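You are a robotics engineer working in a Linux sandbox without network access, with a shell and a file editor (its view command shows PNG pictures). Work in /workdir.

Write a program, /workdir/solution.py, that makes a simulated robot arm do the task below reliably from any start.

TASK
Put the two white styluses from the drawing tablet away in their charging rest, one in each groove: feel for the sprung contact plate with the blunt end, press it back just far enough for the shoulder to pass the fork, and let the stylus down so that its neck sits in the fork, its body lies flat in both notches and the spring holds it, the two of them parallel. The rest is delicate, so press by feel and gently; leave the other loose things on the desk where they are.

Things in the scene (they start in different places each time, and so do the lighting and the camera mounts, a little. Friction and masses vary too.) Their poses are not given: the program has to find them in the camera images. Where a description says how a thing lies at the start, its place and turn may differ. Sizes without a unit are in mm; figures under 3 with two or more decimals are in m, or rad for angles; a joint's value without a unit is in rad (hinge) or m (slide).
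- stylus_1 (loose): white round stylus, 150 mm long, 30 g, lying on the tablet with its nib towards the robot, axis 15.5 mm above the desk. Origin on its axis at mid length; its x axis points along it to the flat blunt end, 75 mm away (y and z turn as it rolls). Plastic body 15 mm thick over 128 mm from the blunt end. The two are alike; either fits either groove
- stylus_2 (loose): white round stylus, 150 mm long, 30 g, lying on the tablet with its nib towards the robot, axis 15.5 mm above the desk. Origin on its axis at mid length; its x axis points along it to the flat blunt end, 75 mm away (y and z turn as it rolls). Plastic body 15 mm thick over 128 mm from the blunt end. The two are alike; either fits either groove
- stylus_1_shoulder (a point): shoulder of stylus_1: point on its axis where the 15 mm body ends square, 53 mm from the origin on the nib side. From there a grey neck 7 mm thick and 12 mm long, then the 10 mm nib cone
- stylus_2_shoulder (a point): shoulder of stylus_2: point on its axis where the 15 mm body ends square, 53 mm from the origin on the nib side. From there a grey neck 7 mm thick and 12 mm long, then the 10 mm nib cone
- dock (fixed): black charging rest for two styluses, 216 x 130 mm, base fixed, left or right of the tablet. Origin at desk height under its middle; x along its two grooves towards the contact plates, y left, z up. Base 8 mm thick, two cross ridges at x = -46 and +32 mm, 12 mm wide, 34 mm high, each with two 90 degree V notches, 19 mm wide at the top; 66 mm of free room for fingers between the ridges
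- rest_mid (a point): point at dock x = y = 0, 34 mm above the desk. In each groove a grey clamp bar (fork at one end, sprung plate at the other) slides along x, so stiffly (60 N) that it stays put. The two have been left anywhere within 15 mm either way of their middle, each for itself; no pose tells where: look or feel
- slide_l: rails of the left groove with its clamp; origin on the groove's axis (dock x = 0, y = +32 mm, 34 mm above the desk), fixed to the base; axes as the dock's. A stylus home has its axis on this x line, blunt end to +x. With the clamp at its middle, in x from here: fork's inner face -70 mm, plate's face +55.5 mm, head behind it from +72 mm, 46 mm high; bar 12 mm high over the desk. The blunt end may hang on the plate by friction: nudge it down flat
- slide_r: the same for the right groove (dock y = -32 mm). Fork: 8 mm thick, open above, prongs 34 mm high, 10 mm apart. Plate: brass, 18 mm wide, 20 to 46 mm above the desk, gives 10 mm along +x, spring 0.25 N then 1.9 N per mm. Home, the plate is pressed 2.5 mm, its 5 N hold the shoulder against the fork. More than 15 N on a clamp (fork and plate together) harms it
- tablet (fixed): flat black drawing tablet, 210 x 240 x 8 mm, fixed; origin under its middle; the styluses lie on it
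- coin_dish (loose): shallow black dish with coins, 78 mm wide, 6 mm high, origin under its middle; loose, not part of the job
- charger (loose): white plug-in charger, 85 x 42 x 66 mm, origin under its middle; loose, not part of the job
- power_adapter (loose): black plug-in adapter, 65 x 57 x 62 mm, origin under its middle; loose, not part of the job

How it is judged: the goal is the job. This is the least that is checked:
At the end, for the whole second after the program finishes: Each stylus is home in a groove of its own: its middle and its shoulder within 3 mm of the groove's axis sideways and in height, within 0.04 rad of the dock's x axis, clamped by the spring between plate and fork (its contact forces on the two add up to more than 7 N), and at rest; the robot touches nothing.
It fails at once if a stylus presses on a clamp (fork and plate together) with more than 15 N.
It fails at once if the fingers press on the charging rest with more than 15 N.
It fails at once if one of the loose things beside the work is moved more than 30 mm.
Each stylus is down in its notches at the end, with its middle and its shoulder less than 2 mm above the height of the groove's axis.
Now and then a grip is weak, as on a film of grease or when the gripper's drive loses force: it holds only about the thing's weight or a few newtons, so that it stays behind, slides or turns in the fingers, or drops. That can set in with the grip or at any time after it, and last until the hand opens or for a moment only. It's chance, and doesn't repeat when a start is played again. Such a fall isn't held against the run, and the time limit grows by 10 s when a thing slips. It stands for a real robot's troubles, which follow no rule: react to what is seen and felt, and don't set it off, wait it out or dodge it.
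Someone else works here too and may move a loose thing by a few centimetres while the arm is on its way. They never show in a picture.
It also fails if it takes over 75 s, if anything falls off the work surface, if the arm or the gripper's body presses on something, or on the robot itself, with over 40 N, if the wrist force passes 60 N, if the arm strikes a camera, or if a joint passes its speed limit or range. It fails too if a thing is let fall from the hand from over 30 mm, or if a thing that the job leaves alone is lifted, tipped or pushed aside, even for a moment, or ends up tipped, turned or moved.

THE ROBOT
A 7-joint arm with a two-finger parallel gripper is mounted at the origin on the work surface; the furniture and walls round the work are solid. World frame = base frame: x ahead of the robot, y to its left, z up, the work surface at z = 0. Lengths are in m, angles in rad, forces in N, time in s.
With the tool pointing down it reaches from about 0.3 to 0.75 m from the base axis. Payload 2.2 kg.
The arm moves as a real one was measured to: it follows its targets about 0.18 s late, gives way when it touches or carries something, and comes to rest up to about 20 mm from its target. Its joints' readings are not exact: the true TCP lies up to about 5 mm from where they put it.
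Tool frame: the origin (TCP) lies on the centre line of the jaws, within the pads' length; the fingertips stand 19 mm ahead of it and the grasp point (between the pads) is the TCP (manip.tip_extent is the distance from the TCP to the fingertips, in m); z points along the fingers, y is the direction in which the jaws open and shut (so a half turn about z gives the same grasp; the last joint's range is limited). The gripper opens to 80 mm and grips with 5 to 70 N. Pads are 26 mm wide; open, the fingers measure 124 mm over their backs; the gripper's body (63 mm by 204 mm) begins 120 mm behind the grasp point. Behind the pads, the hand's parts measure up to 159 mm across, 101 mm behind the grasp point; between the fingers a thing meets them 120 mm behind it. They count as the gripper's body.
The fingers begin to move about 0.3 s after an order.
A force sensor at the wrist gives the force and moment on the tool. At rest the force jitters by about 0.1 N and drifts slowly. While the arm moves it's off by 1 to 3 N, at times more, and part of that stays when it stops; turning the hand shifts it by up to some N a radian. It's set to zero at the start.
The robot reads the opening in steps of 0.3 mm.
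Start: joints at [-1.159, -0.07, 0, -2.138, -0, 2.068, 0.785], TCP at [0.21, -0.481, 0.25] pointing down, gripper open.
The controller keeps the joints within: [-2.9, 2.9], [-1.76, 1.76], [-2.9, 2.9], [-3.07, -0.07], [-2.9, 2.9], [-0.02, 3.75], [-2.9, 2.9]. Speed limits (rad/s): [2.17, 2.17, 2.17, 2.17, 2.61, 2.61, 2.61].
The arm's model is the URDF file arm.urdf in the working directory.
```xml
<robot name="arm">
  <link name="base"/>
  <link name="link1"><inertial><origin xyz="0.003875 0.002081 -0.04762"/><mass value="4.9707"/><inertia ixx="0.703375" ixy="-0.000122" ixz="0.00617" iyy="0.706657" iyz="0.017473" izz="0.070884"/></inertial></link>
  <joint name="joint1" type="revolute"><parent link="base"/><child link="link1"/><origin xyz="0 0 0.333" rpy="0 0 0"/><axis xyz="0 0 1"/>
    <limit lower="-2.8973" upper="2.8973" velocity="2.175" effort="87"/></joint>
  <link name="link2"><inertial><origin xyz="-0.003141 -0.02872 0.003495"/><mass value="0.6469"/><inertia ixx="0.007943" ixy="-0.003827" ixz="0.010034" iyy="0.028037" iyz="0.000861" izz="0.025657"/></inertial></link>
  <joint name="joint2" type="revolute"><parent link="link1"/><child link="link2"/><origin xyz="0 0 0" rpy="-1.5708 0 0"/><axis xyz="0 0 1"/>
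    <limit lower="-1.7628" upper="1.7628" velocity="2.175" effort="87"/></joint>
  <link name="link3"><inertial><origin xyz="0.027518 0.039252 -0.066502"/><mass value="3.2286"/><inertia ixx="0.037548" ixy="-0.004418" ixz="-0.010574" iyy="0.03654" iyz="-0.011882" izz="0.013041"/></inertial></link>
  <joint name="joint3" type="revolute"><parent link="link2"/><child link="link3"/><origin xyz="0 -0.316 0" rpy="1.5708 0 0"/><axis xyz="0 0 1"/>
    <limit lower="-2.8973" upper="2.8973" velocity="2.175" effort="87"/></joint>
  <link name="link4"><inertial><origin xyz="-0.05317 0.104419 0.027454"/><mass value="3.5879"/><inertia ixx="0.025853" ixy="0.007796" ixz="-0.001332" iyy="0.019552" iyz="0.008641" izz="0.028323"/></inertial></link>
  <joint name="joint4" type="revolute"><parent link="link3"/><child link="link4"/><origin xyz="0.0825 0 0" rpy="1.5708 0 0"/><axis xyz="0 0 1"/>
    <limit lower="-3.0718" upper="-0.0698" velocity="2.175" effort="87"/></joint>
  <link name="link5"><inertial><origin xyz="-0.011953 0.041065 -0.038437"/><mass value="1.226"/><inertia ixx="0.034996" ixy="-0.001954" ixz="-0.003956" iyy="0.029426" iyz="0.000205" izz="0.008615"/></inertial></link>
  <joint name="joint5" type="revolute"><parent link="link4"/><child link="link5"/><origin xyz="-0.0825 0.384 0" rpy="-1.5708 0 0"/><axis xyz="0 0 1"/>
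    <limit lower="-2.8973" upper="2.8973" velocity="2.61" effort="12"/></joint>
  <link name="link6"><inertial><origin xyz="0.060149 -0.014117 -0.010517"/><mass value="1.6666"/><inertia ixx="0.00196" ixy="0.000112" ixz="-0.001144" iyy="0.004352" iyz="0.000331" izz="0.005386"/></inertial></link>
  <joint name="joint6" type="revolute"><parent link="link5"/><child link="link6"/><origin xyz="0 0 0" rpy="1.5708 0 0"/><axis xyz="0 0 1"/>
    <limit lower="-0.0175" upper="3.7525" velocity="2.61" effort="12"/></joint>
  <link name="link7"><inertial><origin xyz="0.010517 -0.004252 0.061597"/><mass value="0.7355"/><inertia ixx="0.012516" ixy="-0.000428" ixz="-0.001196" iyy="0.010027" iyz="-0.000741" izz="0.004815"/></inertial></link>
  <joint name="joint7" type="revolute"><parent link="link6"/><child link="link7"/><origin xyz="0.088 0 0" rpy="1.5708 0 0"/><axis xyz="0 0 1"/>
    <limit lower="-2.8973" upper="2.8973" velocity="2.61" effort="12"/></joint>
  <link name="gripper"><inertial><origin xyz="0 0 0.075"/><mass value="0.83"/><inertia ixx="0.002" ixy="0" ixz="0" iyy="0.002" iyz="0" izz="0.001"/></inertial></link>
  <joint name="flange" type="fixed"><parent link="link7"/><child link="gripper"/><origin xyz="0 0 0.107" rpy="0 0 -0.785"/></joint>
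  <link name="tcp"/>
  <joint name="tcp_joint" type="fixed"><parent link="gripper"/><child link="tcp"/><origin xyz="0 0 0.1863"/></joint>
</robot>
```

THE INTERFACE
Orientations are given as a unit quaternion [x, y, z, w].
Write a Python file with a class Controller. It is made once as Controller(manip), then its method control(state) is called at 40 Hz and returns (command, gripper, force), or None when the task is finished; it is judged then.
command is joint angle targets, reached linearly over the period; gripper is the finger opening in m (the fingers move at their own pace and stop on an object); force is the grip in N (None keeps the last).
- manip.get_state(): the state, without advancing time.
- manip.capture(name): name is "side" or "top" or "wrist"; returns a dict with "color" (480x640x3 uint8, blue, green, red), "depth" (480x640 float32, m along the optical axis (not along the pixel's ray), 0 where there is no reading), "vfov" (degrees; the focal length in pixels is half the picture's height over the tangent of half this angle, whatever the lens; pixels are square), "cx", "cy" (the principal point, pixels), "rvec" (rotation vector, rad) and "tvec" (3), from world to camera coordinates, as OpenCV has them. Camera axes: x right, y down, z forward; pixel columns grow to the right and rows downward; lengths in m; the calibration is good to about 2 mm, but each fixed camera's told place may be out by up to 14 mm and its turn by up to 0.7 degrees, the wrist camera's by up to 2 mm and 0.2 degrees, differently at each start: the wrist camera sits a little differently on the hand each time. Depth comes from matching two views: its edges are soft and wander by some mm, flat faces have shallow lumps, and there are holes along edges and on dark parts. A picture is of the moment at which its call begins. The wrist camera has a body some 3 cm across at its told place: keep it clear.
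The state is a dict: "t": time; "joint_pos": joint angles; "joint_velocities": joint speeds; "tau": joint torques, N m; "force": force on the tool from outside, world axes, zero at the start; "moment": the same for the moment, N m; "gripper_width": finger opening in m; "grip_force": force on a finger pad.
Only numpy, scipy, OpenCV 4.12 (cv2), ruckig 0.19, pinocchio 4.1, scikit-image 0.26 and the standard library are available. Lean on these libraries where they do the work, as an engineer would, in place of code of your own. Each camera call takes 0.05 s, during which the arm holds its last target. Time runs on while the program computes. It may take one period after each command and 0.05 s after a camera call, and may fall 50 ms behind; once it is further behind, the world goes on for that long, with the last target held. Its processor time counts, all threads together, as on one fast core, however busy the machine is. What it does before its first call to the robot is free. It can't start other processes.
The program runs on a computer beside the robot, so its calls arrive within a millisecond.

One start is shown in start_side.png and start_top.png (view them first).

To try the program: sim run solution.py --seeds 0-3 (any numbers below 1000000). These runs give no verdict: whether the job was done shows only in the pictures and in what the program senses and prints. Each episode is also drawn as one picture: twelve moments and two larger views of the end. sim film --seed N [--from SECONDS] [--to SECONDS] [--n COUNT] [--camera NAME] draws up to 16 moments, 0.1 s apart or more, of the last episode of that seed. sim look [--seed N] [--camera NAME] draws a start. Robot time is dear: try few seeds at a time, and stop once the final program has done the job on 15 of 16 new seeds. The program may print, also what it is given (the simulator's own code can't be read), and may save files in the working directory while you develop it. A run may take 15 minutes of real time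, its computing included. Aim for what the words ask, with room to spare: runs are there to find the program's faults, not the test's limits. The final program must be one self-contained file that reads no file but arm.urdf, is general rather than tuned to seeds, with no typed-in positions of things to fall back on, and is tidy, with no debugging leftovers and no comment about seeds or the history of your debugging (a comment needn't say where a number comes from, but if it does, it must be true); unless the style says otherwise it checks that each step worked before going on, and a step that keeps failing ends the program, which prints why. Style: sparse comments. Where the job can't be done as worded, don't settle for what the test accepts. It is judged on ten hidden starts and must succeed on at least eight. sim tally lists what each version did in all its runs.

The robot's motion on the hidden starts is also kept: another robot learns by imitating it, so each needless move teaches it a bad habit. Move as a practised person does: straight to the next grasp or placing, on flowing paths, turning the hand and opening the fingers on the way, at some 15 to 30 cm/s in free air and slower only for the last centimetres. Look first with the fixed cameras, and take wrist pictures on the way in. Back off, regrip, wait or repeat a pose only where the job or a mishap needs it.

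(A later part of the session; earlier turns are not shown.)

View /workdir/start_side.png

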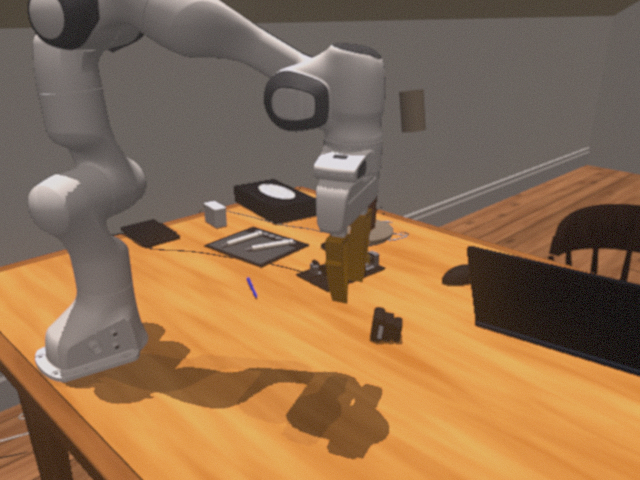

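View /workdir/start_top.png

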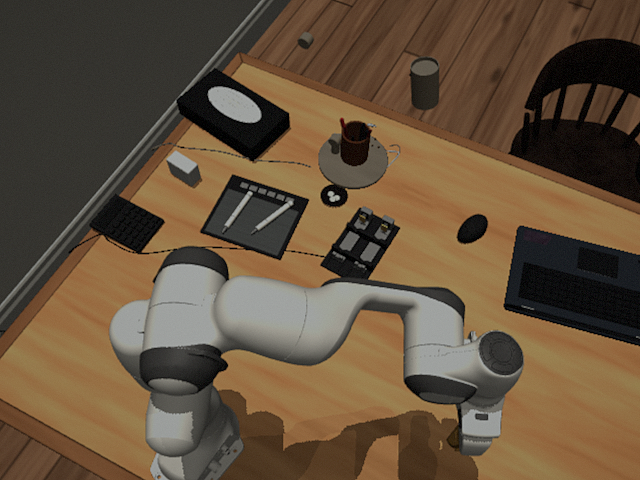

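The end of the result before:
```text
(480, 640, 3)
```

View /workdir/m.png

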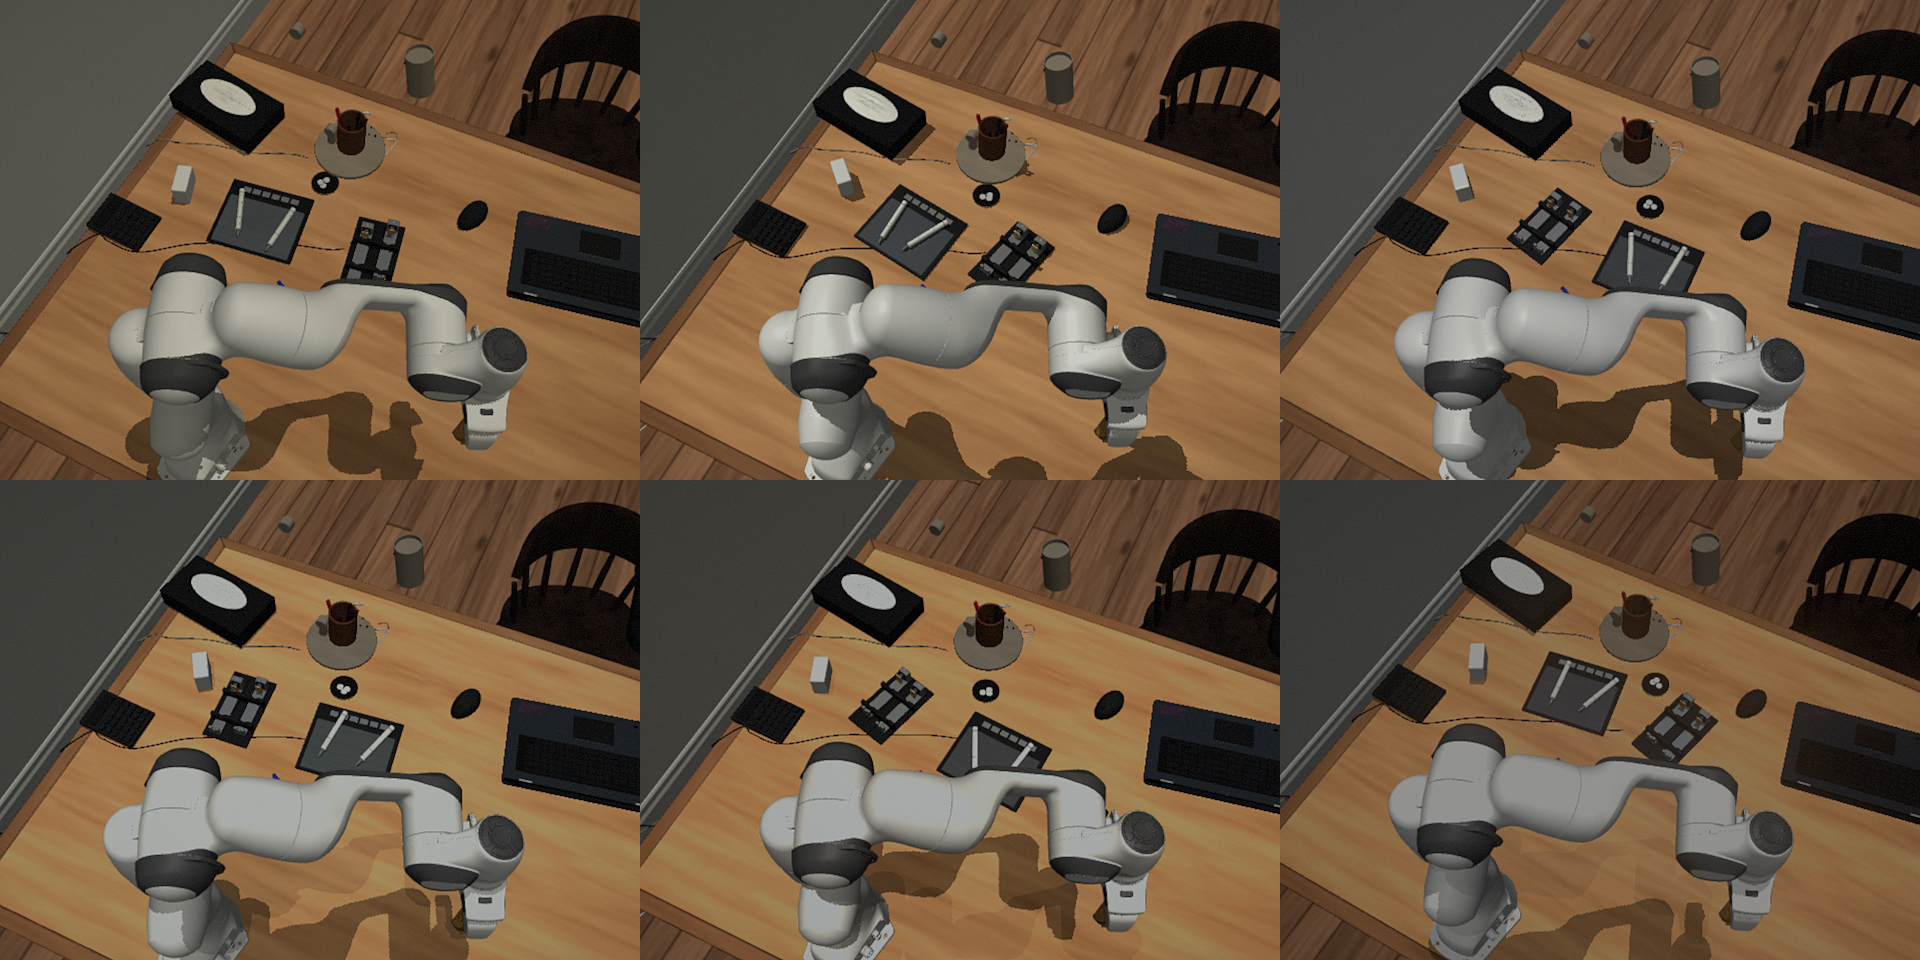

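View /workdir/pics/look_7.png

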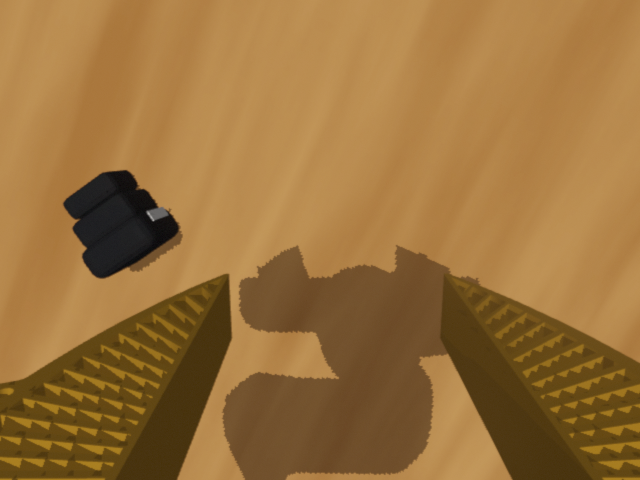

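```bash
cd /workdir; mkdir -p d; cat > probe0.py <<'E'
import pickle,os,glob
class Controller:
    def __init__(s,m):
        s.m=m
    def control(s,st):
        d={n:s.m.capture(n) for n in ('top','side','wrist')}
        d['st']=st
        pickle.dump(d,open('d/start_%d.pkl'%len(glob.glob('d/start_*')),'wb'))
        print(st,s.m.tip_extent,[a for a in dir(s.m) if a[0]!='_'])
        for n in ('top','side','wrist'): print(n,{k:v for k,v in d[n].items() if k not in('color','depth')})
        return None
E
time sim run probe0.py --seeds 1; ls d pics
```

```text
seed 1: ran (1.45 s)
  peaks (forces smoothed over 0.04 s; joint_speed as a share of its limit): {'wrist_N': 0.06, 'joint_speed': 0.0}
  printed:
    {'t': 0.0, 'joint_pos': array([-1.15899978e+00, -6.24156314e-02,  3.73270782e-07, -2.13748598e+00,
           -7.66373382e-08,  2.06803831e+00,  7.84999533e-01]), 'joint_velocities': array([-0.00179402, -0.00039569,  0.00158506,  0.0015376 ,  0.00138843,
            0.00175451,  0.00061518]), 'tau': array([-2.35789675e-02, -2.90829796e+01, -3.04875944e-02,  2.33550419e+01,
            5.86549370e-01,  2.60174262e+00, -5.06776718e-02]), 'force': array([0., 0., 0.]), 'moment': array([ 0.00297482, -0.00680626,  0.0020137 ]), 'grip_force': 0.0, 'gripper_width': 0.080352} 0.019 ['PlanningError', 'capture', 'get_state', 'tip_extent']
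    top {'vfov': 40.691035458890845, 'cx': 323.8756166297478, 'cy': 241.0004768089247, 'rvec': array([ 2.27269677, -1.42911665,  0.34473844]), 'tvec': array([-0.23453624,  0.43241093,  1.49953383])}
    side {'vfov': 45.3884337395071, 'cx': 310.005644351994, 'cy': 246.20640810777735, 'rvec': array([ 1.88168755, -0.78389194,  0.48722723]), 'tvec': array([-0.41828285,  0.17955419,  1.23430177])}
    wrist {'vfov': 49.63854789741105, 'cx': 322.2274800366167, 'cy': 237.33086005563734, 'rvec': array([-0.62616492,  3.00100607,  0.3868658 ]), 'tvec': array([0.00868591, 0.47547597, 0.55142741])}
1 run
d:
start_0.pkl

pics:
look_1.png
look_2.png
look_3.png
look_4.png
look_5.png
look_6.png
look_7.png

real	0m7.857s
user	0m0.035s
sys	0m0.013s
```

```bash
cd /workdir; cat > util.py <<'E'
import pickle,numpy as np,cv2,pinocchio as pin
np.set_printoptions(precision=4,suppress=True,linewidth=160)
M=pin.buildModelFromUrdf('arm.urdf');D=M.createData();F=M.getFrameId('tcp')
def fk(q):
    pin.framesForwardKinematics(M,D,np.array(q));return D.oMf[F].homogeneous.copy()
def camT(c):
    R=cv2.Rodrigues(c['rvec'])[0];T=np.eye(4);T[:3,:3]=R.T;T[:3,3]=-R.T@c['tvec'];return T
def foc(c): return 240/np.tan(np.radians(c['vfov'])/2)
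def cloud(c):
    f=foc(c);v,u=np.mgrid[:480,:640];z=c['depth']
    P=np.stack([(u-c['cx'])/f*z,(v-c['cy'])/f*z,z],-1);T=camT(c)
    return P@T[:3,:3].T+T[:3,3]
def ortho(c,x0,x1,y0,y1,z,res,key='color'):
    xs=np.arange(x1,x0,-res);ys=np.arange(y1,y0,-res)
    X,Y=np.meshgrid(xs,ys,indexing='ij');P=np.stack([X,Y,X*0+z],-1)
    R=cv2.Rodrigues(c['rvec'])[0];Q=P@R.T+c['tvec'];f=foc(c)
    return cv2.remap(c[key],(Q[...,0]/Q[...,2]*f+c['cx']).astype('f4'),(Q[...,1]/Q[...,2]*f+c['cy']).astype('f4'),cv2.INTER_LINEAR)
def hmap(c,lo=-.005,hi=.06):
    z=cloud(c)[...,2];im=cv2.applyColorMap((np.clip((z-lo)/(hi-lo),0,1)*255).astype('u1'),cv2.COLORMAP_TURBO);im[c['depth']==0]=0;return im
E
python -c "
from util import *
d=pickle.load(open('d/start_0.pkl','rb'))
T=fk(d['st']['joint_pos']);print(T)
for n in('top','side','wrist'):print(n,camT(d[n]),foc(d[n]))
print(np.linalg.inv(T)@camT(d['wrist']))
a=[ortho(d[n],.2,.8,-.4,.4,.01,.00125) for n in('top','side')]
a=[cv2.resize(x,(640,480)) for x in a]
cv2.imwrite('m.png',np.vstack([np.hstack(a+[d['wrist']['color']]),np.hstack([hmap(d['top']),hmap(d['side']),hmap(d['wrist'],0,.35)])]))
"
```

View /workdir/m.png

```text
[[ 0.4002 -0.9164 -0.0028  0.21  ]
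 [-0.9164 -0.4003  0.0064 -0.4808]
 [-0.007  -0.     -1.      0.2463]
 [ 0.      0.      0.      1.    ]]
top [[ 0.4375 -0.7917  0.4264 -0.1944]
 [-0.899  -0.3753  0.2255 -0.3867]
 [-0.0185 -0.482  -0.876   1.5176]
 [ 0.      0.      0.      1.    ]] 647.2236404381144
side [[ 0.7089 -0.303   0.637  -0.4353]
 [-0.7053 -0.2913  0.6463 -1.0405]
 [-0.0103 -0.9074 -0.4201  0.6772]
 [ 0.      0.      0.      1.    ]] 573.9011700092411
wrist [[-0.9166 -0.3869 -0.1008  0.2475]
 [-0.3998  0.8866  0.2326 -0.5463]
 [-0.0006  0.2535 -0.9673  0.4129]
 [ 0.      0.      0.      1.    ]] 518.949047607484
[[-0.0005 -0.9691 -0.2467  0.0739]
 [ 1.     -0.0003 -0.0007 -0.0082]
 [ 0.0006 -0.2467  0.9691 -0.1671]
 [ 0.      0.      0.      1.    ]]
```

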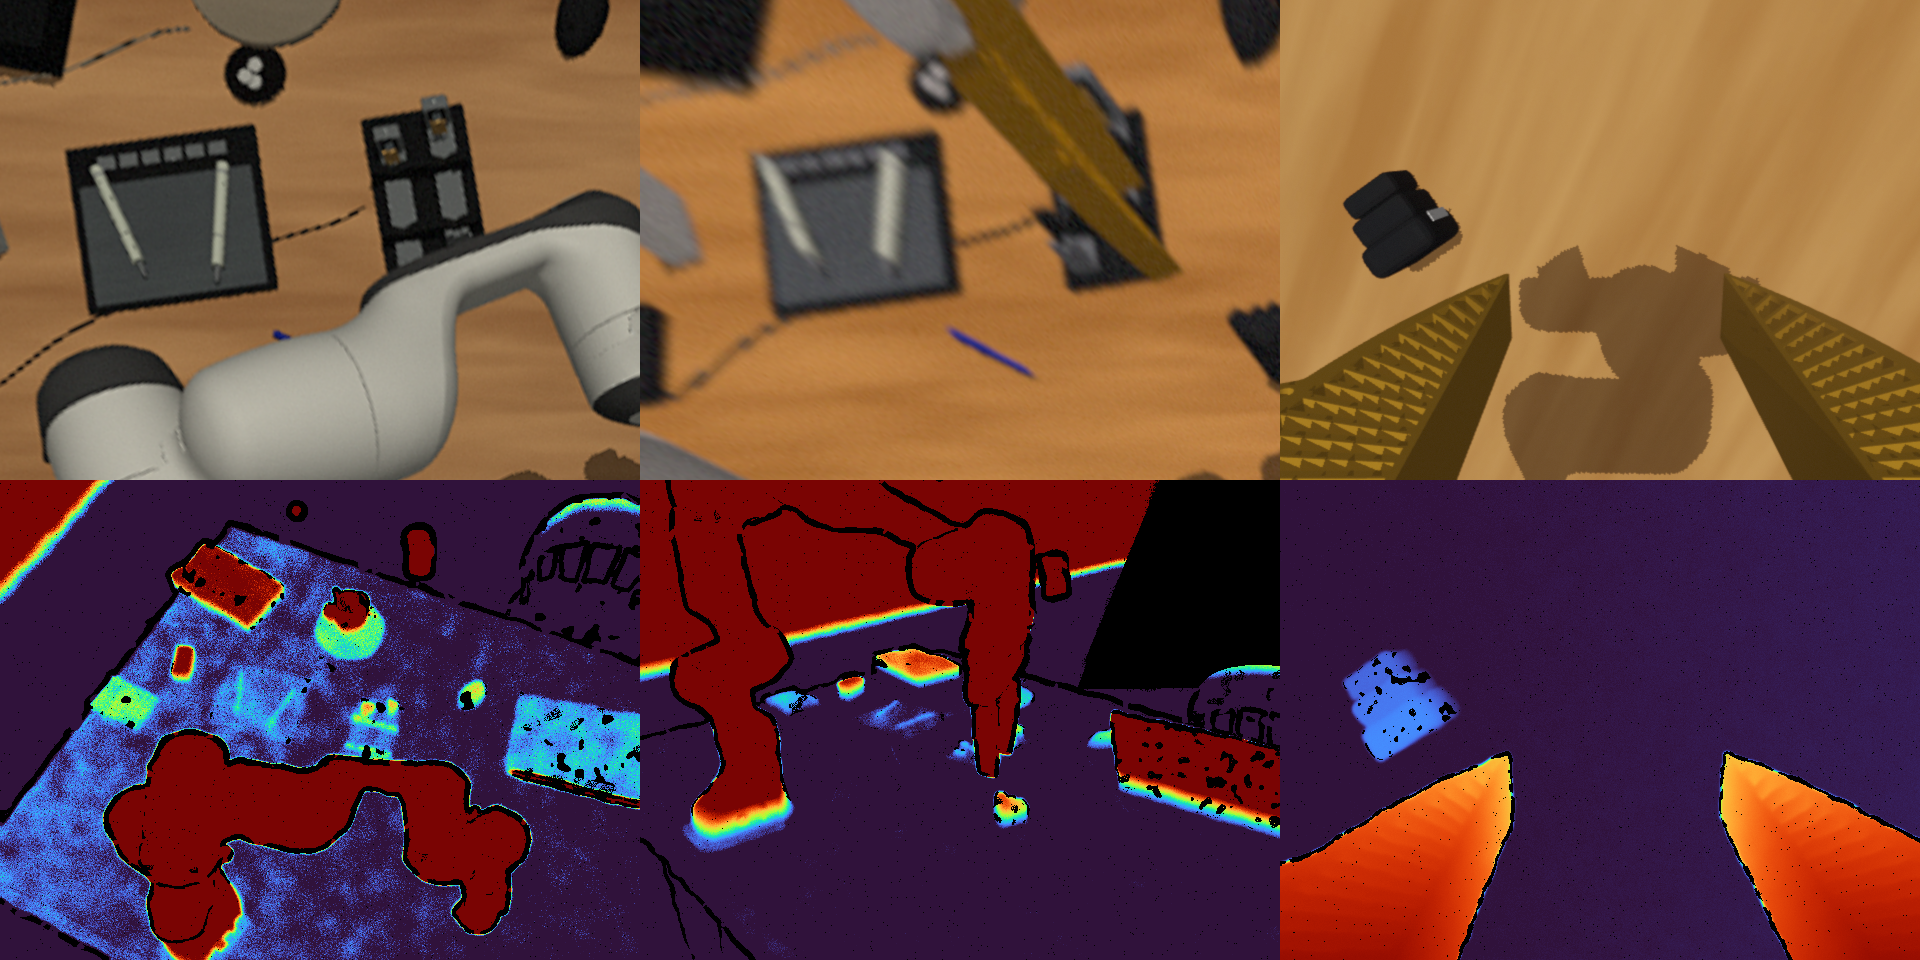

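```bash
cd /workdir; cat > probe1.py <<'E'
import pickle,numpy as np,pinocchio as pin
from scipy.spatial.transform import Rotation as Ro
M=pin.buildModelFromUrdf('arm.urdf');D=M.createData();F=M.getFrameId('tcp')
def ik(p,R,q):
    q=q.copy()
    for i in range(8):
        J=pin.computeFrameJacobian(M,D,q,F,pin.LOCAL_WORLD_ALIGNED);pin.framesForwardKinematics(M,D,q);T=D.oMf[F]
        e=np.r_[p-T.translation,pin.log3(R@T.rotation.T)]
        idx=[0,1,3,4,5,6]
        q[idx]+=np.linalg.solve(J[:,idx],e)
    return q
def Rd(y): return Ro.from_euler('z',y).as_matrix()@np.diag([1.,-1,-1])
class Controller:
    def __init__(s,m):
        s.m=m;s.g=s.run();s.log=[];s.pics=[];s.w=.08
        s.q=np.array([-1.159,-0.07,0,-2.138,0,2.068,0.785]);s.p=np.array([.21,-.481,.25]);s.y=-1.159
    def mv(s,p,y,T,lin=False):
        p0,y0=s.p,s.y;n=int(T*40)
        for i in range(1,n+1):
            u=i/n
            if not lin:u=u**3*(10-15*u+6*u*u)
            s.p=p0+(np.array(p)-p0)*u;s.y=y0+(y-y0)*u;s.q=ik(s.p,Rd(s.y),s.q);yield
    def wait(s,T):
        for i in range(int(T*40)):yield
    def pic(s):
        st=s.m.get_state();c=s.m.capture('wrist');c['st']=st;s.pics.append(c)
    def run(s):
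        yield from s.mv([.5,-.13,.22],.15,2.2);s.pic();yield from s.wait(.8);s.pic()
        s.w=.015
        yield from s.mv([.53,-.13,.12],.15,1);yield from s.wait(.6);s.pic()
        yield from s.mv([.53,-.10,.08],.15,1);yield from s.wait(.6);s.pic()
        for d in ([.015,0,0],[-.015,0,0],[0,.015,0],[0,-.015,0],[0,0,.015],[0,0,-.015]):
            yield from s.mv(s.p+d,.15,1.2,True);yield from s.wait(.3);s.pic()
        s.w=.04
        yield from s.mv([.5,.05,.2],0,1.2);s.pic()
        yield from s.mv([.51,.126,.12],0,1.);yield from s.wait(.5);s.pic()
        yield from s.mv([.53,.126,.06],0,1.);yield from s.wait(.5);s.pic()
    def control(s,st):
        try: next(s.g)
        except StopIteration:
            pickle.dump((s.log,s.pics),open('d/p1.pkl','wb'));return None
        s.log.append((st,s.q.copy(),s.p.copy()))
        return s.q,s.w,20
E
time sim run probe1.py --seeds 1; python -c "
from util import *
log,pics=pickle.load(open('d/p1.pkl','rb'))
for c in pics: 
  T=np.linalg.inv(fk(c['st']['joint_pos']))@camT(c);print(round(c['st']['t'],2),T[:3,3]*1000,pin.log3(T[:3,:3]))
for st,q,p in log[::6]: print('%.2f'%st['t'],np.round(p*1000,1),np.round((fk(st['joint_pos'])[:3,3]-p)*1000,1),np.round((st['joint_pos']-q)*1000,1),np.round(st['force'],2))
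I=[pics[i] for i in (1,2,3,10,11,12)]
cv2.imwrite('m.png',np.vstack([np.hstack([c['color'] for c in I[:3]]),np.hstack([hmap(c) for c in I[:3]]),np.hstack([c['color'] for c in I[3:]])]))
"
```

View /workdir/m.png

```text
seed 1: ran (21.42 s, 0.07 s of it while the program computed)
  peaks (forces smoothed over 0.04 s; joint_speed as a share of its limit): {'wrist_N': 1.64, 'joint_speed': 0.38}
seed 1 drawn, picture: /workdir/pics/film_2_1.png
1 run
2.2 [  73.9307   -8.1636 -167.1023] [-0.1952 -0.1962  1.5623]
3.05 [  73.931    -8.164  -167.1014] [-0.1952 -0.1962  1.5623]
4.7 [  73.9307   -8.1643 -167.1022] [-0.1952 -0.1962  1.5623]
6.35 [  73.9315   -8.1656 -167.1026] [-0.1952 -0.1962  1.5623]
7.9 [  73.931    -8.1674 -167.1007] [-0.1952 -0.1962  1.5623]
9.45 [  73.9311   -8.1668 -167.1013] [-0.1952 -0.1962  1.5623]
11.0 [  73.9308   -8.1647 -167.1018] [-0.1952 -0.1962  1.5623]
12.55 [  73.9314   -8.1653 -167.1034] [-0.1952 -0.1962  1.5623]
14.1 [  73.9303   -8.1642 -167.1016] [-0.1952 -0.1962  1.5623]
15.65 [  73.9307   -8.166  -167.1016] [-0.1952 -0.1962  1.5623]
16.9 [  73.933    -8.1645 -167.104 ] [-0.1952 -0.1962  1.5623]
18.45 [  73.9334   -8.1635 -167.1038] [-0.1952 -0.1962  1.5623]
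20.0 [  73.932    -8.1667 -167.1035] [-0.1952 -0.1962  1.5623]
0.00 [ 210. -481.  250.] [-0.   0.2 -3.7] [ 0.1  8.2  0.   1.3  0.  -0.2  0.2] [0. 0. 0.]
0.15 [ 211.3 -479.4  249.9] [-1.3 -1.3 -3.6] [-3.3 10.7  0.   4.7  0.  -1.   2.5] [0.03 0.06 0.01]
0.30 [ 217.4 -472.   249.2] [-7.3 -8.7 -2.9] [-19.5  22.7  -0.   20.1   0.   -4.4  13.6] [-0.36 -0.1   0.04]
0.45 [ 230.6 -456.1  247.9] [-16.4 -22.3  -2.1] [-47.1  47.   -0.   50.1   0.  -11.4  34.2] [-1.15 -0.33  0.35]
0.60 [ 251.4 -430.9  245.7] [-25.2 -37.6  -3.3] [-78.3  78.7   0.   83.8   0.  -21.   52.3] [-0.56 -0.15  0.  ]
0.75 [ 279.2 -397.2  242.8] [-33.  -50.3  -4. ] [-109.9   99.1    0.2  105.     0.   -31.7   66.4] [ 0.3   0.11 -2.88]
0.90 [ 312.5 -357.   239.4] [-38.6 -59.2  -2.7] [-137.8   97.9    0.8  105.6    0.   -38.4   75.9] [-0.27  0.19 -0.24]
1.05 [ 348.8 -313.   235.6] [-41.7 -63.3  -0.9] [-156.6   76.2    1.8   85.1    0.   -39.3   81.7] [-1.79 -0.29  2.12]
1.20 [ 385.6 -268.4  231.8] [-42.6 -62.2   0.2] [-161.7   41.8    3.    51.     0.   -37.2   85.6] [ 0.6   0.53 -1.21]
1.35 [ 420.2 -226.6  228.3] [-41.3 -56.7   0.6] [-151.     6.1    3.8   13.9    0.   -32.7   88.3] [0.66 1.   0.94]
1.50 [ 450.1 -190.4  225.2] [-38.9 -46.9   1.9] [-127.4  -28.9    4.3  -21.5    0.   -26.4   87.9] [ 0.86  1.31 -0.23]
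1.65 [ 473.4 -162.3  222.8] [-36.4 -34.1   1. ] [-96.4 -54.4   4.5 -54.    0.  -13.1  81.7] [-0.55  4.54 -0.77]
1.80 [ 489.1 -143.2  221.1] [-30.8 -21.3  -0.7] [-64.2 -57.    4.5 -63.3   0.   -5.   68.5] [-0.5   3.53  1.81]
1.95 [ 497.4 -133.2  220.3] [-21.7 -10.3  -2.3] [-35.7 -40.8   4.5 -50.2   0.   -2.7  50.7] [ 2.35  3.09 -0.79]
2.10 [ 499.9 -130.1  220. ] [-12.7  -1.8  -4.1] [-14.2 -19.2   4.5 -30.3   0.   -2.6  33.2] [ 0.87  2.37 -0.25]
2.30 [ 500. -130.  220.] [-6.6  1.9 -5.7] [ -4.1  -2.1   4.5 -14.5   0.   -2.6  19.2] [ 1.12  2.13 -0.1 ]
2.45 [ 500. -130.  220.] [-5.8  1.7 -5.6] [ -4.1  -0.2   4.5 -12.2   0.   -2.6  15.8] [0.39 1.83 0.05]
2.60 [ 500. -130.  220.] [-5.6  1.7 -5.4] [ -4.1  -0.2   4.5 -11.8   0.   -2.6  15. ] [ 0.33  1.87 -0.24]
2.75 [ 500. -130.  220.] [-5.6  1.7 -5.4] [ -4.1  -0.2   4.5 -11.7   0.   -2.6  14.9] [ 0.49  1.75 -0.04]
2.90 [ 500. -130.  220.] [-5.6  1.7 -5.4] [ -4.1  -0.2   4.5 -11.7   0.   -2.6  14.8] [ 0.31  1.82 -0.23]
3.05 [ 500. -130.  220.] [-5.6  1.7 -5.4] [ -4.1  -0.3   4.5 -11.7   0.   -2.6  14.8] [ 0.32  1.75 -0.14]
3.25 [ 501.2 -130.   215.9] [-6.8  1.7 -1.4] [ -4.7  -8.2   4.5 -10.    0.  -12.3  14.2] [ 0.51  1.88 -0.17]
3.40 [ 505.9 -130.   200.2] [-11.3   1.6  13.6] [ -6.9 -38.4   4.5  -4.7   0.  -47.9  12. ] [0.25 1.55 0.54]
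3.55 [ 513.6 -130.   174.7] [-14.8   0.6  32.3] [-10.5 -76.5   4.5  -0.5   0.  -85.5   8.4] [-0.21  2.02  0.19]
3.70 [ 521.7 -130.   147.5] [-14.9  -0.5  40.5] [-12.4 -94.8   4.5  -3.1   0.  -97.    4.6] [ 0.13  1.01 -0.43]
3.85 [ 527.6 -130.   127.9] [-12.5  -0.6  31.5] [-11.4 -77.9   4.5  -9.1   0.  -75.5   2. ] [ 1.32  2.32 -1.32]
4.00 [ 529.9 -130.   120.4] [-9.5 -0.1 10.9] [ -9.2 -34.9   4.5 -12.    0.  -35.1   1. ] [ 0.25  1.98 -1.68]
4.15 [ 530. -130.  120.] [-8.1  0.4 -5.7] [ -7.7   0.8   4.5 -11.6   0.   -6.1   1. ] [ 0.88  1.36 -0.66]
4.30 [ 530. -130.  120.] [-7.2  0.2 -8.6] [-7.5  9.1  4.5 -8.6  0.  -2.3  1. ] [ 0.38  1.86 -0.12]
4.45 [ 530. -130.  120.] [-5.2 -0.3 -7. ] [-7.5  9.1  4.5 -4.5  0.  -2.3  1. ] [0.34 1.48 0.2 ]
4.60 [ 530. -130.  120.] [-4.6 -0.4 -6.5] [-7.5  9.1  4.5 -3.3  0.  -2.3  1. ] [ 0.65  1.57 -0.17]
4.80 [ 530.  -129.9  119.8] [-4.6 -0.5 -6.3] [-7.7  8.9  4.5 -3.1  0.  -2.7  0.8] [ 0.55  1.8  -0.14]
4.95 [ 530.  -127.6  116.8] [-4.6 -2.8 -3.3] [-11.7   5.    4.5   0.7   0.  -10.4  -3.2] [ 0.45  1.43 -0.15]
5.10 [ 530.  -121.7  109. ] [-4.4 -7.8  4.5] [-20.6  -5.5   4.5  10.1   0.  -30.4 -13.8] [ 0.45  1.75 -0.07]
5.25 [ 530.  -113.6   98.1] [ -3.2 -12.3  13.1] [-28.2 -16.3   4.5  21.8   0.  -52.7 -28.4] [ 0.35  1.91 -0.67]
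5.40 [ 530.  -105.9   87.9] [ -1.6 -13.1  14.8] [-29.1 -17.5   4.5  25.5   0.  -56.3 -38.9] [ 0.08  0.84 -0.49]
5.55 [ 530.  -101.2   81.6] [-1.4 -9.2  8.9] [-22.2  -8.3   4.5  21.    0.  -43.9 -35. ] [1.39 1.42 0.49]
5.70 [ 530. -100.   80.] [-1.6 -3.8  0.8] [-12.4   5.8   4.5  16.1   0.  -27.4 -26.5] [ 0.1   1.67 -0.99]
5.85 [ 530. -100.   80.] [-1.5 -1.4 -3.4] [ -7.9  14.    4.5  15.    0.  -19.9 -22.6] [ 0.49  1.87 -0.37]
6.00 [ 530. -100.   80.] [-1.4 -1.4 -3.6] [ -7.9  14.6   4.5  15.    0.  -19.  -22.5] [-0.06  1.26  0.11]
6.15 [ 530. -100.   80.] [-1.3 -1.4 -3.6] [ -7.9  14.6   4.5  15.    0.  -18.8 -22.5] [ 0.35  1.58 -0.05]
6.30 [ 530. -100.   80.] [-1.3 -1.4 -3.6] [ -7.9  14.6   4.5  15.    0.  -18.8 -22.5] [ 0.39  1.57 -0.14]
6.50 [ 531.6 -100.    80. ] [-2.9 -1.4 -3.6] [ -8.4  10.8   4.5   9.5   0.  -16.9 -23.1] [ 0.3   1.6  -0.05]
6.65 [ 533.4 -100.    80. ] [-4.7 -1.4 -3.6] [ -9.1   6.4   4.5   2.8   0.  -14.4 -23.7] [ 0.29  1.64 -0.08]
6.80 [ 535.3 -100.    80. ] [-6.4 -1.4 -3.6] [ -9.7   1.9   4.5  -3.9   0.  -11.7 -24.1] [ 0.26  1.76 -0.31]
6.95 [ 537.2 -100.    80. ] [-8.2 -1.4 -3.5] [-10.3  -2.5   4.5 -10.6   0.   -9.  -24.5] [ 0.31  1.82 -0.01]
7.10 [ 539.1 -100.    80. ] [-9.8 -1.4 -3.4] [-10.9  -7.    4.5 -16.9   0.   -6.5 -24.8] [ 0.25  1.73 -0.  ]
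7.25 [ 540.9 -100.    80. ] [-10.3  -1.4  -2.8] [-11.  -10.4   4.5 -20.8   0.   -4.2 -24.9] [ 0.2   1.49 -0.06]
7.40 [ 542.8 -100.    80. ] [-10.1  -1.4  -2.6] [-10.8 -11.6   4.5 -22.3   0.   -1.9 -24.8] [0.34 1.27 0.09]
7.55 [ 544.7 -100.    80. ] [-9.8 -1.4 -2.7] [-10.8 -11.4   4.5 -23.    0.    0.4 -24.7] [0.07 1.36 0.04]
7.70 [ 545. -100.   80.] [-8.  -1.5 -3. ] [-10.2  -7.2   4.5 -17.8   0.    0.8 -24.2] [0.45 1.34 0.16]
7.85 [ 545. -100.   80.] [-6.6 -1.5 -3.3] [ -9.9  -3.6   4.5 -13.6   0.    0.8 -23.9] [0.25 1.92 0.03]
8.05 [ 543.4 -100.    80. ] [-4.7 -1.6 -3.5] [ -9.3   1.4   4.5  -6.7   0.   -1.2 -23.4] [0.44 1.74 0.01]
8.20 [ 541.6 -100.    80. ] [-2.8 -1.6 -3.5] [ -8.7   5.9   4.5   0.    0.   -3.5 -22.8] [ 0.59  1.71 -0.01]
8.35 [ 539.7 -100.    80. ] [-1.  -1.6 -3.5] [ -8.1  10.3   4.5   6.8   0.   -5.7 -22.2] [0.49 1.54 0.1 ]
8.50 [ 537.8 -100.    80. ] [ 0.9 -1.6 -3.5] [ -7.5  14.8   4.5  13.5   0.   -8.  -21.5] [0.72 1.62 0.16]
8.65 [ 535.9 -100.    80. ] [ 2.8 -1.6 -3.5] [ -6.8  19.3   4.5  20.2   0.  -10.2 -20.9] [0.51 1.6  0.02]
8.80 [ 534.1 -100.    80. ] [ 4.2 -1.5 -3.9] [ -6.2  23.7   4.5  26.    0.  -12.5 -20.3] [ 0.52  1.55 -0.02]
8.95 [ 532.2 -100.    80. ] [ 4.7 -1.2 -4.9] [ -5.6  28.2   4.5  30.1   0.  -14.7 -19.6] [ 0.23  1.68 -0.19]
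9.10 [ 530.3 -100.    80. ] [ 5.  -0.9 -6. ] [ -4.9  32.6   4.5  33.7   0.  -16.9 -19. ] [ 0.45  1.38 -0.11]
9.25 [ 530. -100.   80.] [ 3.8 -0.6 -7.1] [ -4.8  33.4   4.5  32.    0.  -17.3 -18.9] [0.88 1.86 0.19]
9.40 [ 530. -100.   80.] [ 2.9 -0.5 -7.7] [ -4.8  33.4   4.5  30.4   0.  -17.3 -18.9] [ 0.37  1.8  -0.24]
9.60 [530.  -98.4  80. ] [ 2.8 -2.  -7.8] [ -7.7  34.1   4.5  31.3   0.  -17.6 -21.7] [0.66 1.71 0.07]
9.75 [530.  -96.6  80. ] [ 2.8 -3.9 -7.8] [-11.1  34.9   4.5  32.4   0.  -18.  -25.2] [0.56 1.68 0.25]
9.90 [530.  -94.7  80. ] [ 2.6 -5.6 -8. ] [-14.2  35.7   4.5  33.2   0.  -18.4 -28.1] [ 0.35  1.43 -0.03]
10.05 [530.  -92.8  80. ] [ 2.5 -6.1 -8.2] [-15.1  36.5   4.5  33.9   0.  -18.8 -28.8] [1.   1.76 0.47]
10.20 [530.  -90.9  80. ] [ 2.7 -5.8 -8.4] [-14.6  37.2   4.5  34.4   0.  -18.9 -28.4] [0.78 1.69 0.57]
10.35 [530.  -89.1  80. ] [ 2.8 -5.6 -8.5] [-14.2  37.7   4.5  34.8   0.  -18.8 -28.1] [0.64 1.33 0.2 ]
10.50 [530.  -87.2  80. ] [ 2.8 -5.6 -8.5] [-14.3  37.8   4.5  34.8   0.  -18.8 -28.2] [0.84 1.61 0.02]
10.65 [530.  -85.3  80. ] [ 2.8 -5.6 -8.5] [-14.4  37.8   4.5  34.8   0.  -18.9 -28.3] [ 0.66  1.52 -0.19]
10.80 [530. -85.  80.] [ 2.8 -4.1 -8.5] [-11.6  37.1   4.5  33.8   0.  -18.6 -25.5] [ 0.2   1.96 -0.1 ]
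10.95 [530. -85.  80.] [ 2.8 -2.9 -8.4] [ -9.4  36.5   4.5  33.    0.  -18.4 -23.6] [0.73 1.92 0.16]
11.15 [530.  -86.6  80. ] [ 2.8 -1.3 -8.4] [ -6.4  35.7   4.5  31.9   0.  -18.1 -20.6] [ 0.66  1.67 -0.25]
11.30 [530.  -88.4  80. ] [ 2.8  0.6 -8.4] [ -3.   34.9   4.5  30.8   0.  -17.6 -17.2] [ 0.56  1.65 -0.2 ]
11.45 [530.  -90.3  80. ] [ 2.8  2.2 -8.4] [  0.5  34.2   4.1  29.7   0.  -17.1 -13.7] [ 0.7   1.49 -0.17]
11.60 [530.  -92.2  80. ] [ 2.6  3.  -8.4] [  3.9  33.4   2.2  28.6   0.  -16.7 -10.3] [ 0.2   1.79 -0.05]
11.75 [530.  -94.1  80. ] [ 2.4  3.4 -8.4] [  7.3  32.6  -0.3  27.4   0.  -16.2  -6.9] [ 0.63  1.57 -0.04]
11.90 [530.  -95.9  80. ] [ 2.2  3.9 -8.4] [  9.2  31.8  -1.3  26.2   0.  -15.7  -3.4] [0.44 1.9  0.43]
12.05 [530.  -97.8  80. ] [ 2.   4.1 -8.4] [  9.6  31.   -1.3  25.    0.  -15.2  -0. ] [ 0.88  1.53 -0.03]
12.20 [530.  -99.7  80. ] [ 1.7  4.2 -8.4] [  9.7  30.2  -1.3  23.8   0.  -14.7   3.4] [0.53 2.03 0.16]
12.35 [ 530. -100.   80.] [ 1.4  2.9 -8.3] [  7.1  30.1  -1.3  23.6   0.  -14.5   4. ] [ 0.86  1.47 -0.14]
12.50 [ 530. -100.   80.] [ 1.2  1.9 -8.3] [  5.3  30.1  -1.3  23.6   0.  -14.5   4. ] [0.38 1.76 0.32]
12.70 [ 530.  -100.    81.6] [ 1.2  1.8 -9.9] [  5.1  33.2  -1.3  23.    0.  -10.9   4. ] [0.42 1.78 0.42]
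12.85 [ 530.  -100.    83.4] [  1.3   1.8 -11.5] [ 5.1 36.4 -1.3 22.4  0.  -6.5  4. ] [0.66 1.94 0.14]
13.00 [ 530.  -100.    85.3] [  1.9   1.7 -12.1] [ 5.1 37.7 -1.3 21.7  0.  -2.1  4. ] [0.56 1.17 0.35]
13.15 [ 530.  -100.    87.2] [  2.8   1.5 -12.1] [ 5.1 37.9 -1.3 21.   0.   2.2  4. ] [0.34 2.   0.25]
13.30 [ 530.  -100.    89.1] [  3.7   1.3 -12. ] [ 5.1 38.  -1.3 20.3  0.   6.6  4. ] [0.78 2.15 0.22]
13.45 [ 530.  -100.    90.9] [  4.5   1.2 -12.1] [ 5.1 38.4 -1.3 19.6  0.  11.   4. ] [0.35 1.15 0.14]
13.60 [ 530.  -100.    92.8] [  5.3   1.1 -12.3] [ 5.1 38.9 -1.3 18.8  0.  15.4  4. ] [ 0.45  1.29 -0.2 ]
13.75 [ 530.  -100.    94.7] [  6.1   0.9 -12.5] [ 5.1 39.4 -1.3 18.   0.  19.8  4. ] [0.83 1.55 0.08]
13.90 [ 530. -100.   95.] [  6.9   0.8 -11.1] [ 5.1 36.9 -1.3 17.8  0.  20.6  4. ] [ 0.65  1.68 -0.11]
14.05 [ 530. -100.   95.] [ 7.4  0.7 -9.9] [ 5.1 34.7 -1.3 17.8  0.  20.6  4. ] [0.56 1.54 0.19]
14.25 [ 530.  -100.    93.4] [ 7.5  0.7 -8.2] [ 5.1 31.4 -1.3 18.5  0.  16.9  4. ] [0.45 1.71 0.1 ]
14.40 [ 530.  -100.    91.6] [ 7.5  0.7 -6.3] [ 5.1 27.8 -1.3 19.3  0.  12.5  4. ] [0.45 1.75 0.03]
14.55 [ 530.  -100.    89.7] [ 7.   0.7 -4.8] [ 5.1 24.1 -1.3 19.2  0.   8.1  4. ] [ 0.37  1.87 -0.09]
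14.70 [ 530.  -100.    87.8] [ 6.   0.9 -3.7] [ 5.1 20.5 -1.3 17.9  0.   3.7  4. ] [ 0.91  1.69 -0.  ]
14.85 [ 530.  -100.    85.9] [ 4.8  1.2 -2.7] [ 5.1 16.8 -1.3 16.4  0.  -0.7  4. ] [0.51 1.78 0.43]
15.00 [ 530.  -100.    84.1] [ 3.6  1.4 -1.7] [ 5.1 13.1 -1.3 14.9  0.  -5.   4. ] [0.84 1.26 0.26]
15.15 [ 530.  -100.    82.2] [ 2.5  1.6 -0.6] [ 5.1  9.4 -1.3 13.5  0.  -9.4  4. ] [ 0.44  1.16 -0.08]
15.30 [ 530.  -100.    80.3] [1.5 1.8 0.3] [  5.1   6.3  -1.3  12.5   0.  -13.8   4. ] [ 0.26  1.94 -0.33]
15.45 [ 530. -100.   80.] [ 0.7  1.9 -0.8] [  5.1   8.1  -1.3  12.2   0.  -14.5   4. ] [0.45 1.42 0.14]
15.60 [ 530. -100.   80.] [ 0.1  2.  -2.1] [  5.1  10.4  -1.3  12.2   0.  -14.5   4. ] [ 0.37  1.41 -0.21]
15.80 [529.7 -98.6  81.2] [ 0.3  0.6 -3.5] [  2.6  14.6  -1.3  13.8   0.  -12.5   0. ] [ 0.55  1.57 -0.2 ]
15.95 [527.5 -87.6  89.9] [  2.5 -10.4 -12.3] [-16.8  41.9  -1.3  25.2   0.    3.5 -30.4] [ 0.38  1.5  -0.07]
16.10 [522.7 -63.7 109. ] [  8.  -32.2 -30.7] [-56.   97.4  -1.3  44.9   0.   40.7 -94.1] [-0.48 -0.06 -1.07]
16.25 [516.2 -30.9 135.3] [ 18.1 -49.8 -48.2] [ -88.7  149.9   -1.3   57.3    0.    89.8 -143.3] [ 0.47  0.99 -2.16]
16.40 [509.3   3.5 162.8] [ 23.7 -51.5 -53.6] [ -95.6  162.5   -1.1   52.7    0.   106.1 -156.3] [ 0.82  2.07 -0.26]
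16.55 [503.8  31.  184.8] [ 23.8 -39.6 -44.5] [ -77.5  133.5   -0.2   38.1    0.    92.5 -134.1] [ 0.37  1.32 -1.27]
16.70 [500.7  46.3 197. ] [ 18.8 -21.1 -27.1] [-44.8  85.7   1.   25.8   0.   61.4 -88.5] [1.04 2.95 0.37]
16.85 [500.  50. 200.] [ 12.7  -4.8 -10.7] [-13.   44.4   1.2  20.5   0.   30.6 -42.3] [ 1.01  2.23 -0.21]
17.05 [500.2  51.2 198.7] [ 9.1 -0.6 -2.8] [ -4.1  22.7   1.1  16.3   0.   15.8 -24.6] [0.51 1.24 0.33]
17.20 [501.3  60.  189.5] [ 6.2 -9.6  4.7] [-21.2   4.2   1.1  16.9   0.   -7.  -40.1] [ 0.57  1.75 -0.44]
17.35 [503.6  77.5 171.1] [  0.6 -24.8  19.6] [-49.6 -33.6   1.1  16.    0.  -51.7 -65.4] [ 0.63  0.11 -0.59]
17.50 [506.4  98.5 148.9] [ -4.3 -32.8  31. ] [-63.1 -68.4   1.1   8.1   0.  -85.1 -77.2] [0.86 1.19 0.19]
17.65 [508.7 116.  130.5] [ -5.4 -28.7  29.3] [-53.5 -73.    1.1  -4.2   0.  -76.8 -68.1] [-0.41  0.77  0.13]
17.80 [509.8 124.8 121.3] [ -5.6 -16.7  15.1] [-30.  -44.    1.1  -9.2   0.  -45.9 -46.3] [ 0.79  1.94 -0.77]
17.95 [510. 126. 120.] [-6.6 -5.7 -1.4] [ -8.8  -7.3   1.1  -9.9   0.  -14.1 -26.6] [ 0.68  2.34 -1.53]
18.10 [510. 126. 120.] [-7.  -3.1 -7.8] [ -3.8   7.2   1.1  -9.    0.   -4.2 -21.9] [ 1.03  1.28 -0.57]
18.25 [510. 126. 120.] [-5.7 -2.8 -6.9] [ -3.8   7.5   1.   -6.3   0.   -4.2 -21.9] [0.8  1.35 0.52]
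18.40 [510. 126. 120.] [-4.7 -2.6 -6.1] [ -3.8   7.5   1.   -4.5   0.   -4.2 -21.9] [ 0.85  1.39 -0.03]
18.60 [510.3 126.  119. ] [-5.  -2.6 -5.1] [ -3.6   5.    1.   -4.8   0.   -6.3 -21.8] [0.33 1.44 0.03]
18.75 [512.6 126.  112.1] [-7.3 -2.6  1.8] [ -2.6 -13.5   1.   -8.5   0.  -21.1 -20.7] [0.5  1.27 0.13]
18.90 [517.2 126.   98.3] [-11.2  -2.4  14.3] [ -0.5 -47.6   1.  -17.1   0.  -45.1 -18.7] [0.45 0.91 1.06]
19.05 [522.8 126.   81.7] [-14.2  -1.8  22.7] [  1.9 -73.8   1.  -29.7   0.  -54.6 -16.2] [0.25 1.76 0.19]
19.20 [527.4 126.   67.9] [-15.6  -1.5  20.7] [  3.9 -74.2   0.2 -38.8   0.  -45.1 -14.3] [-0.28  0.88  0.17]
19.35 [529.7 126.   61. ] [-13.8  -1.4  10.5] [  4.9 -47.8  -1.3 -33.8   0.  -26.3 -13.3] [ 0.29  1.41 -0.81]
19.50 [530. 126.  60.] [-10.3  -1.2  -0.9] [  4.3 -14.1  -1.8 -20.3   0.   -9.9 -13.1] [ 0.72  1.83 -0.23]
19.65 [530. 126.  60.] [-8.1 -1.  -5.5] [  3.7   1.9  -1.9 -10.5   0.   -6.  -13.1] [ 0.27  1.38 -0.28]
19.80 [530. 126.  60.] [-6.7 -0.7 -5. ] [  3.7   3.4  -1.9  -7.1   0.   -6.  -13.1] [0.95 0.93 0.13]
19.95 [530. 126.  60.] [-6.  -0.5 -4.6] [  3.7   3.4  -1.9  -5.9   0.   -6.  -13.1] [0.51 1.41 0.02]

real	0m47.076s
user	0m0.043s
sys	0m0.012s
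```

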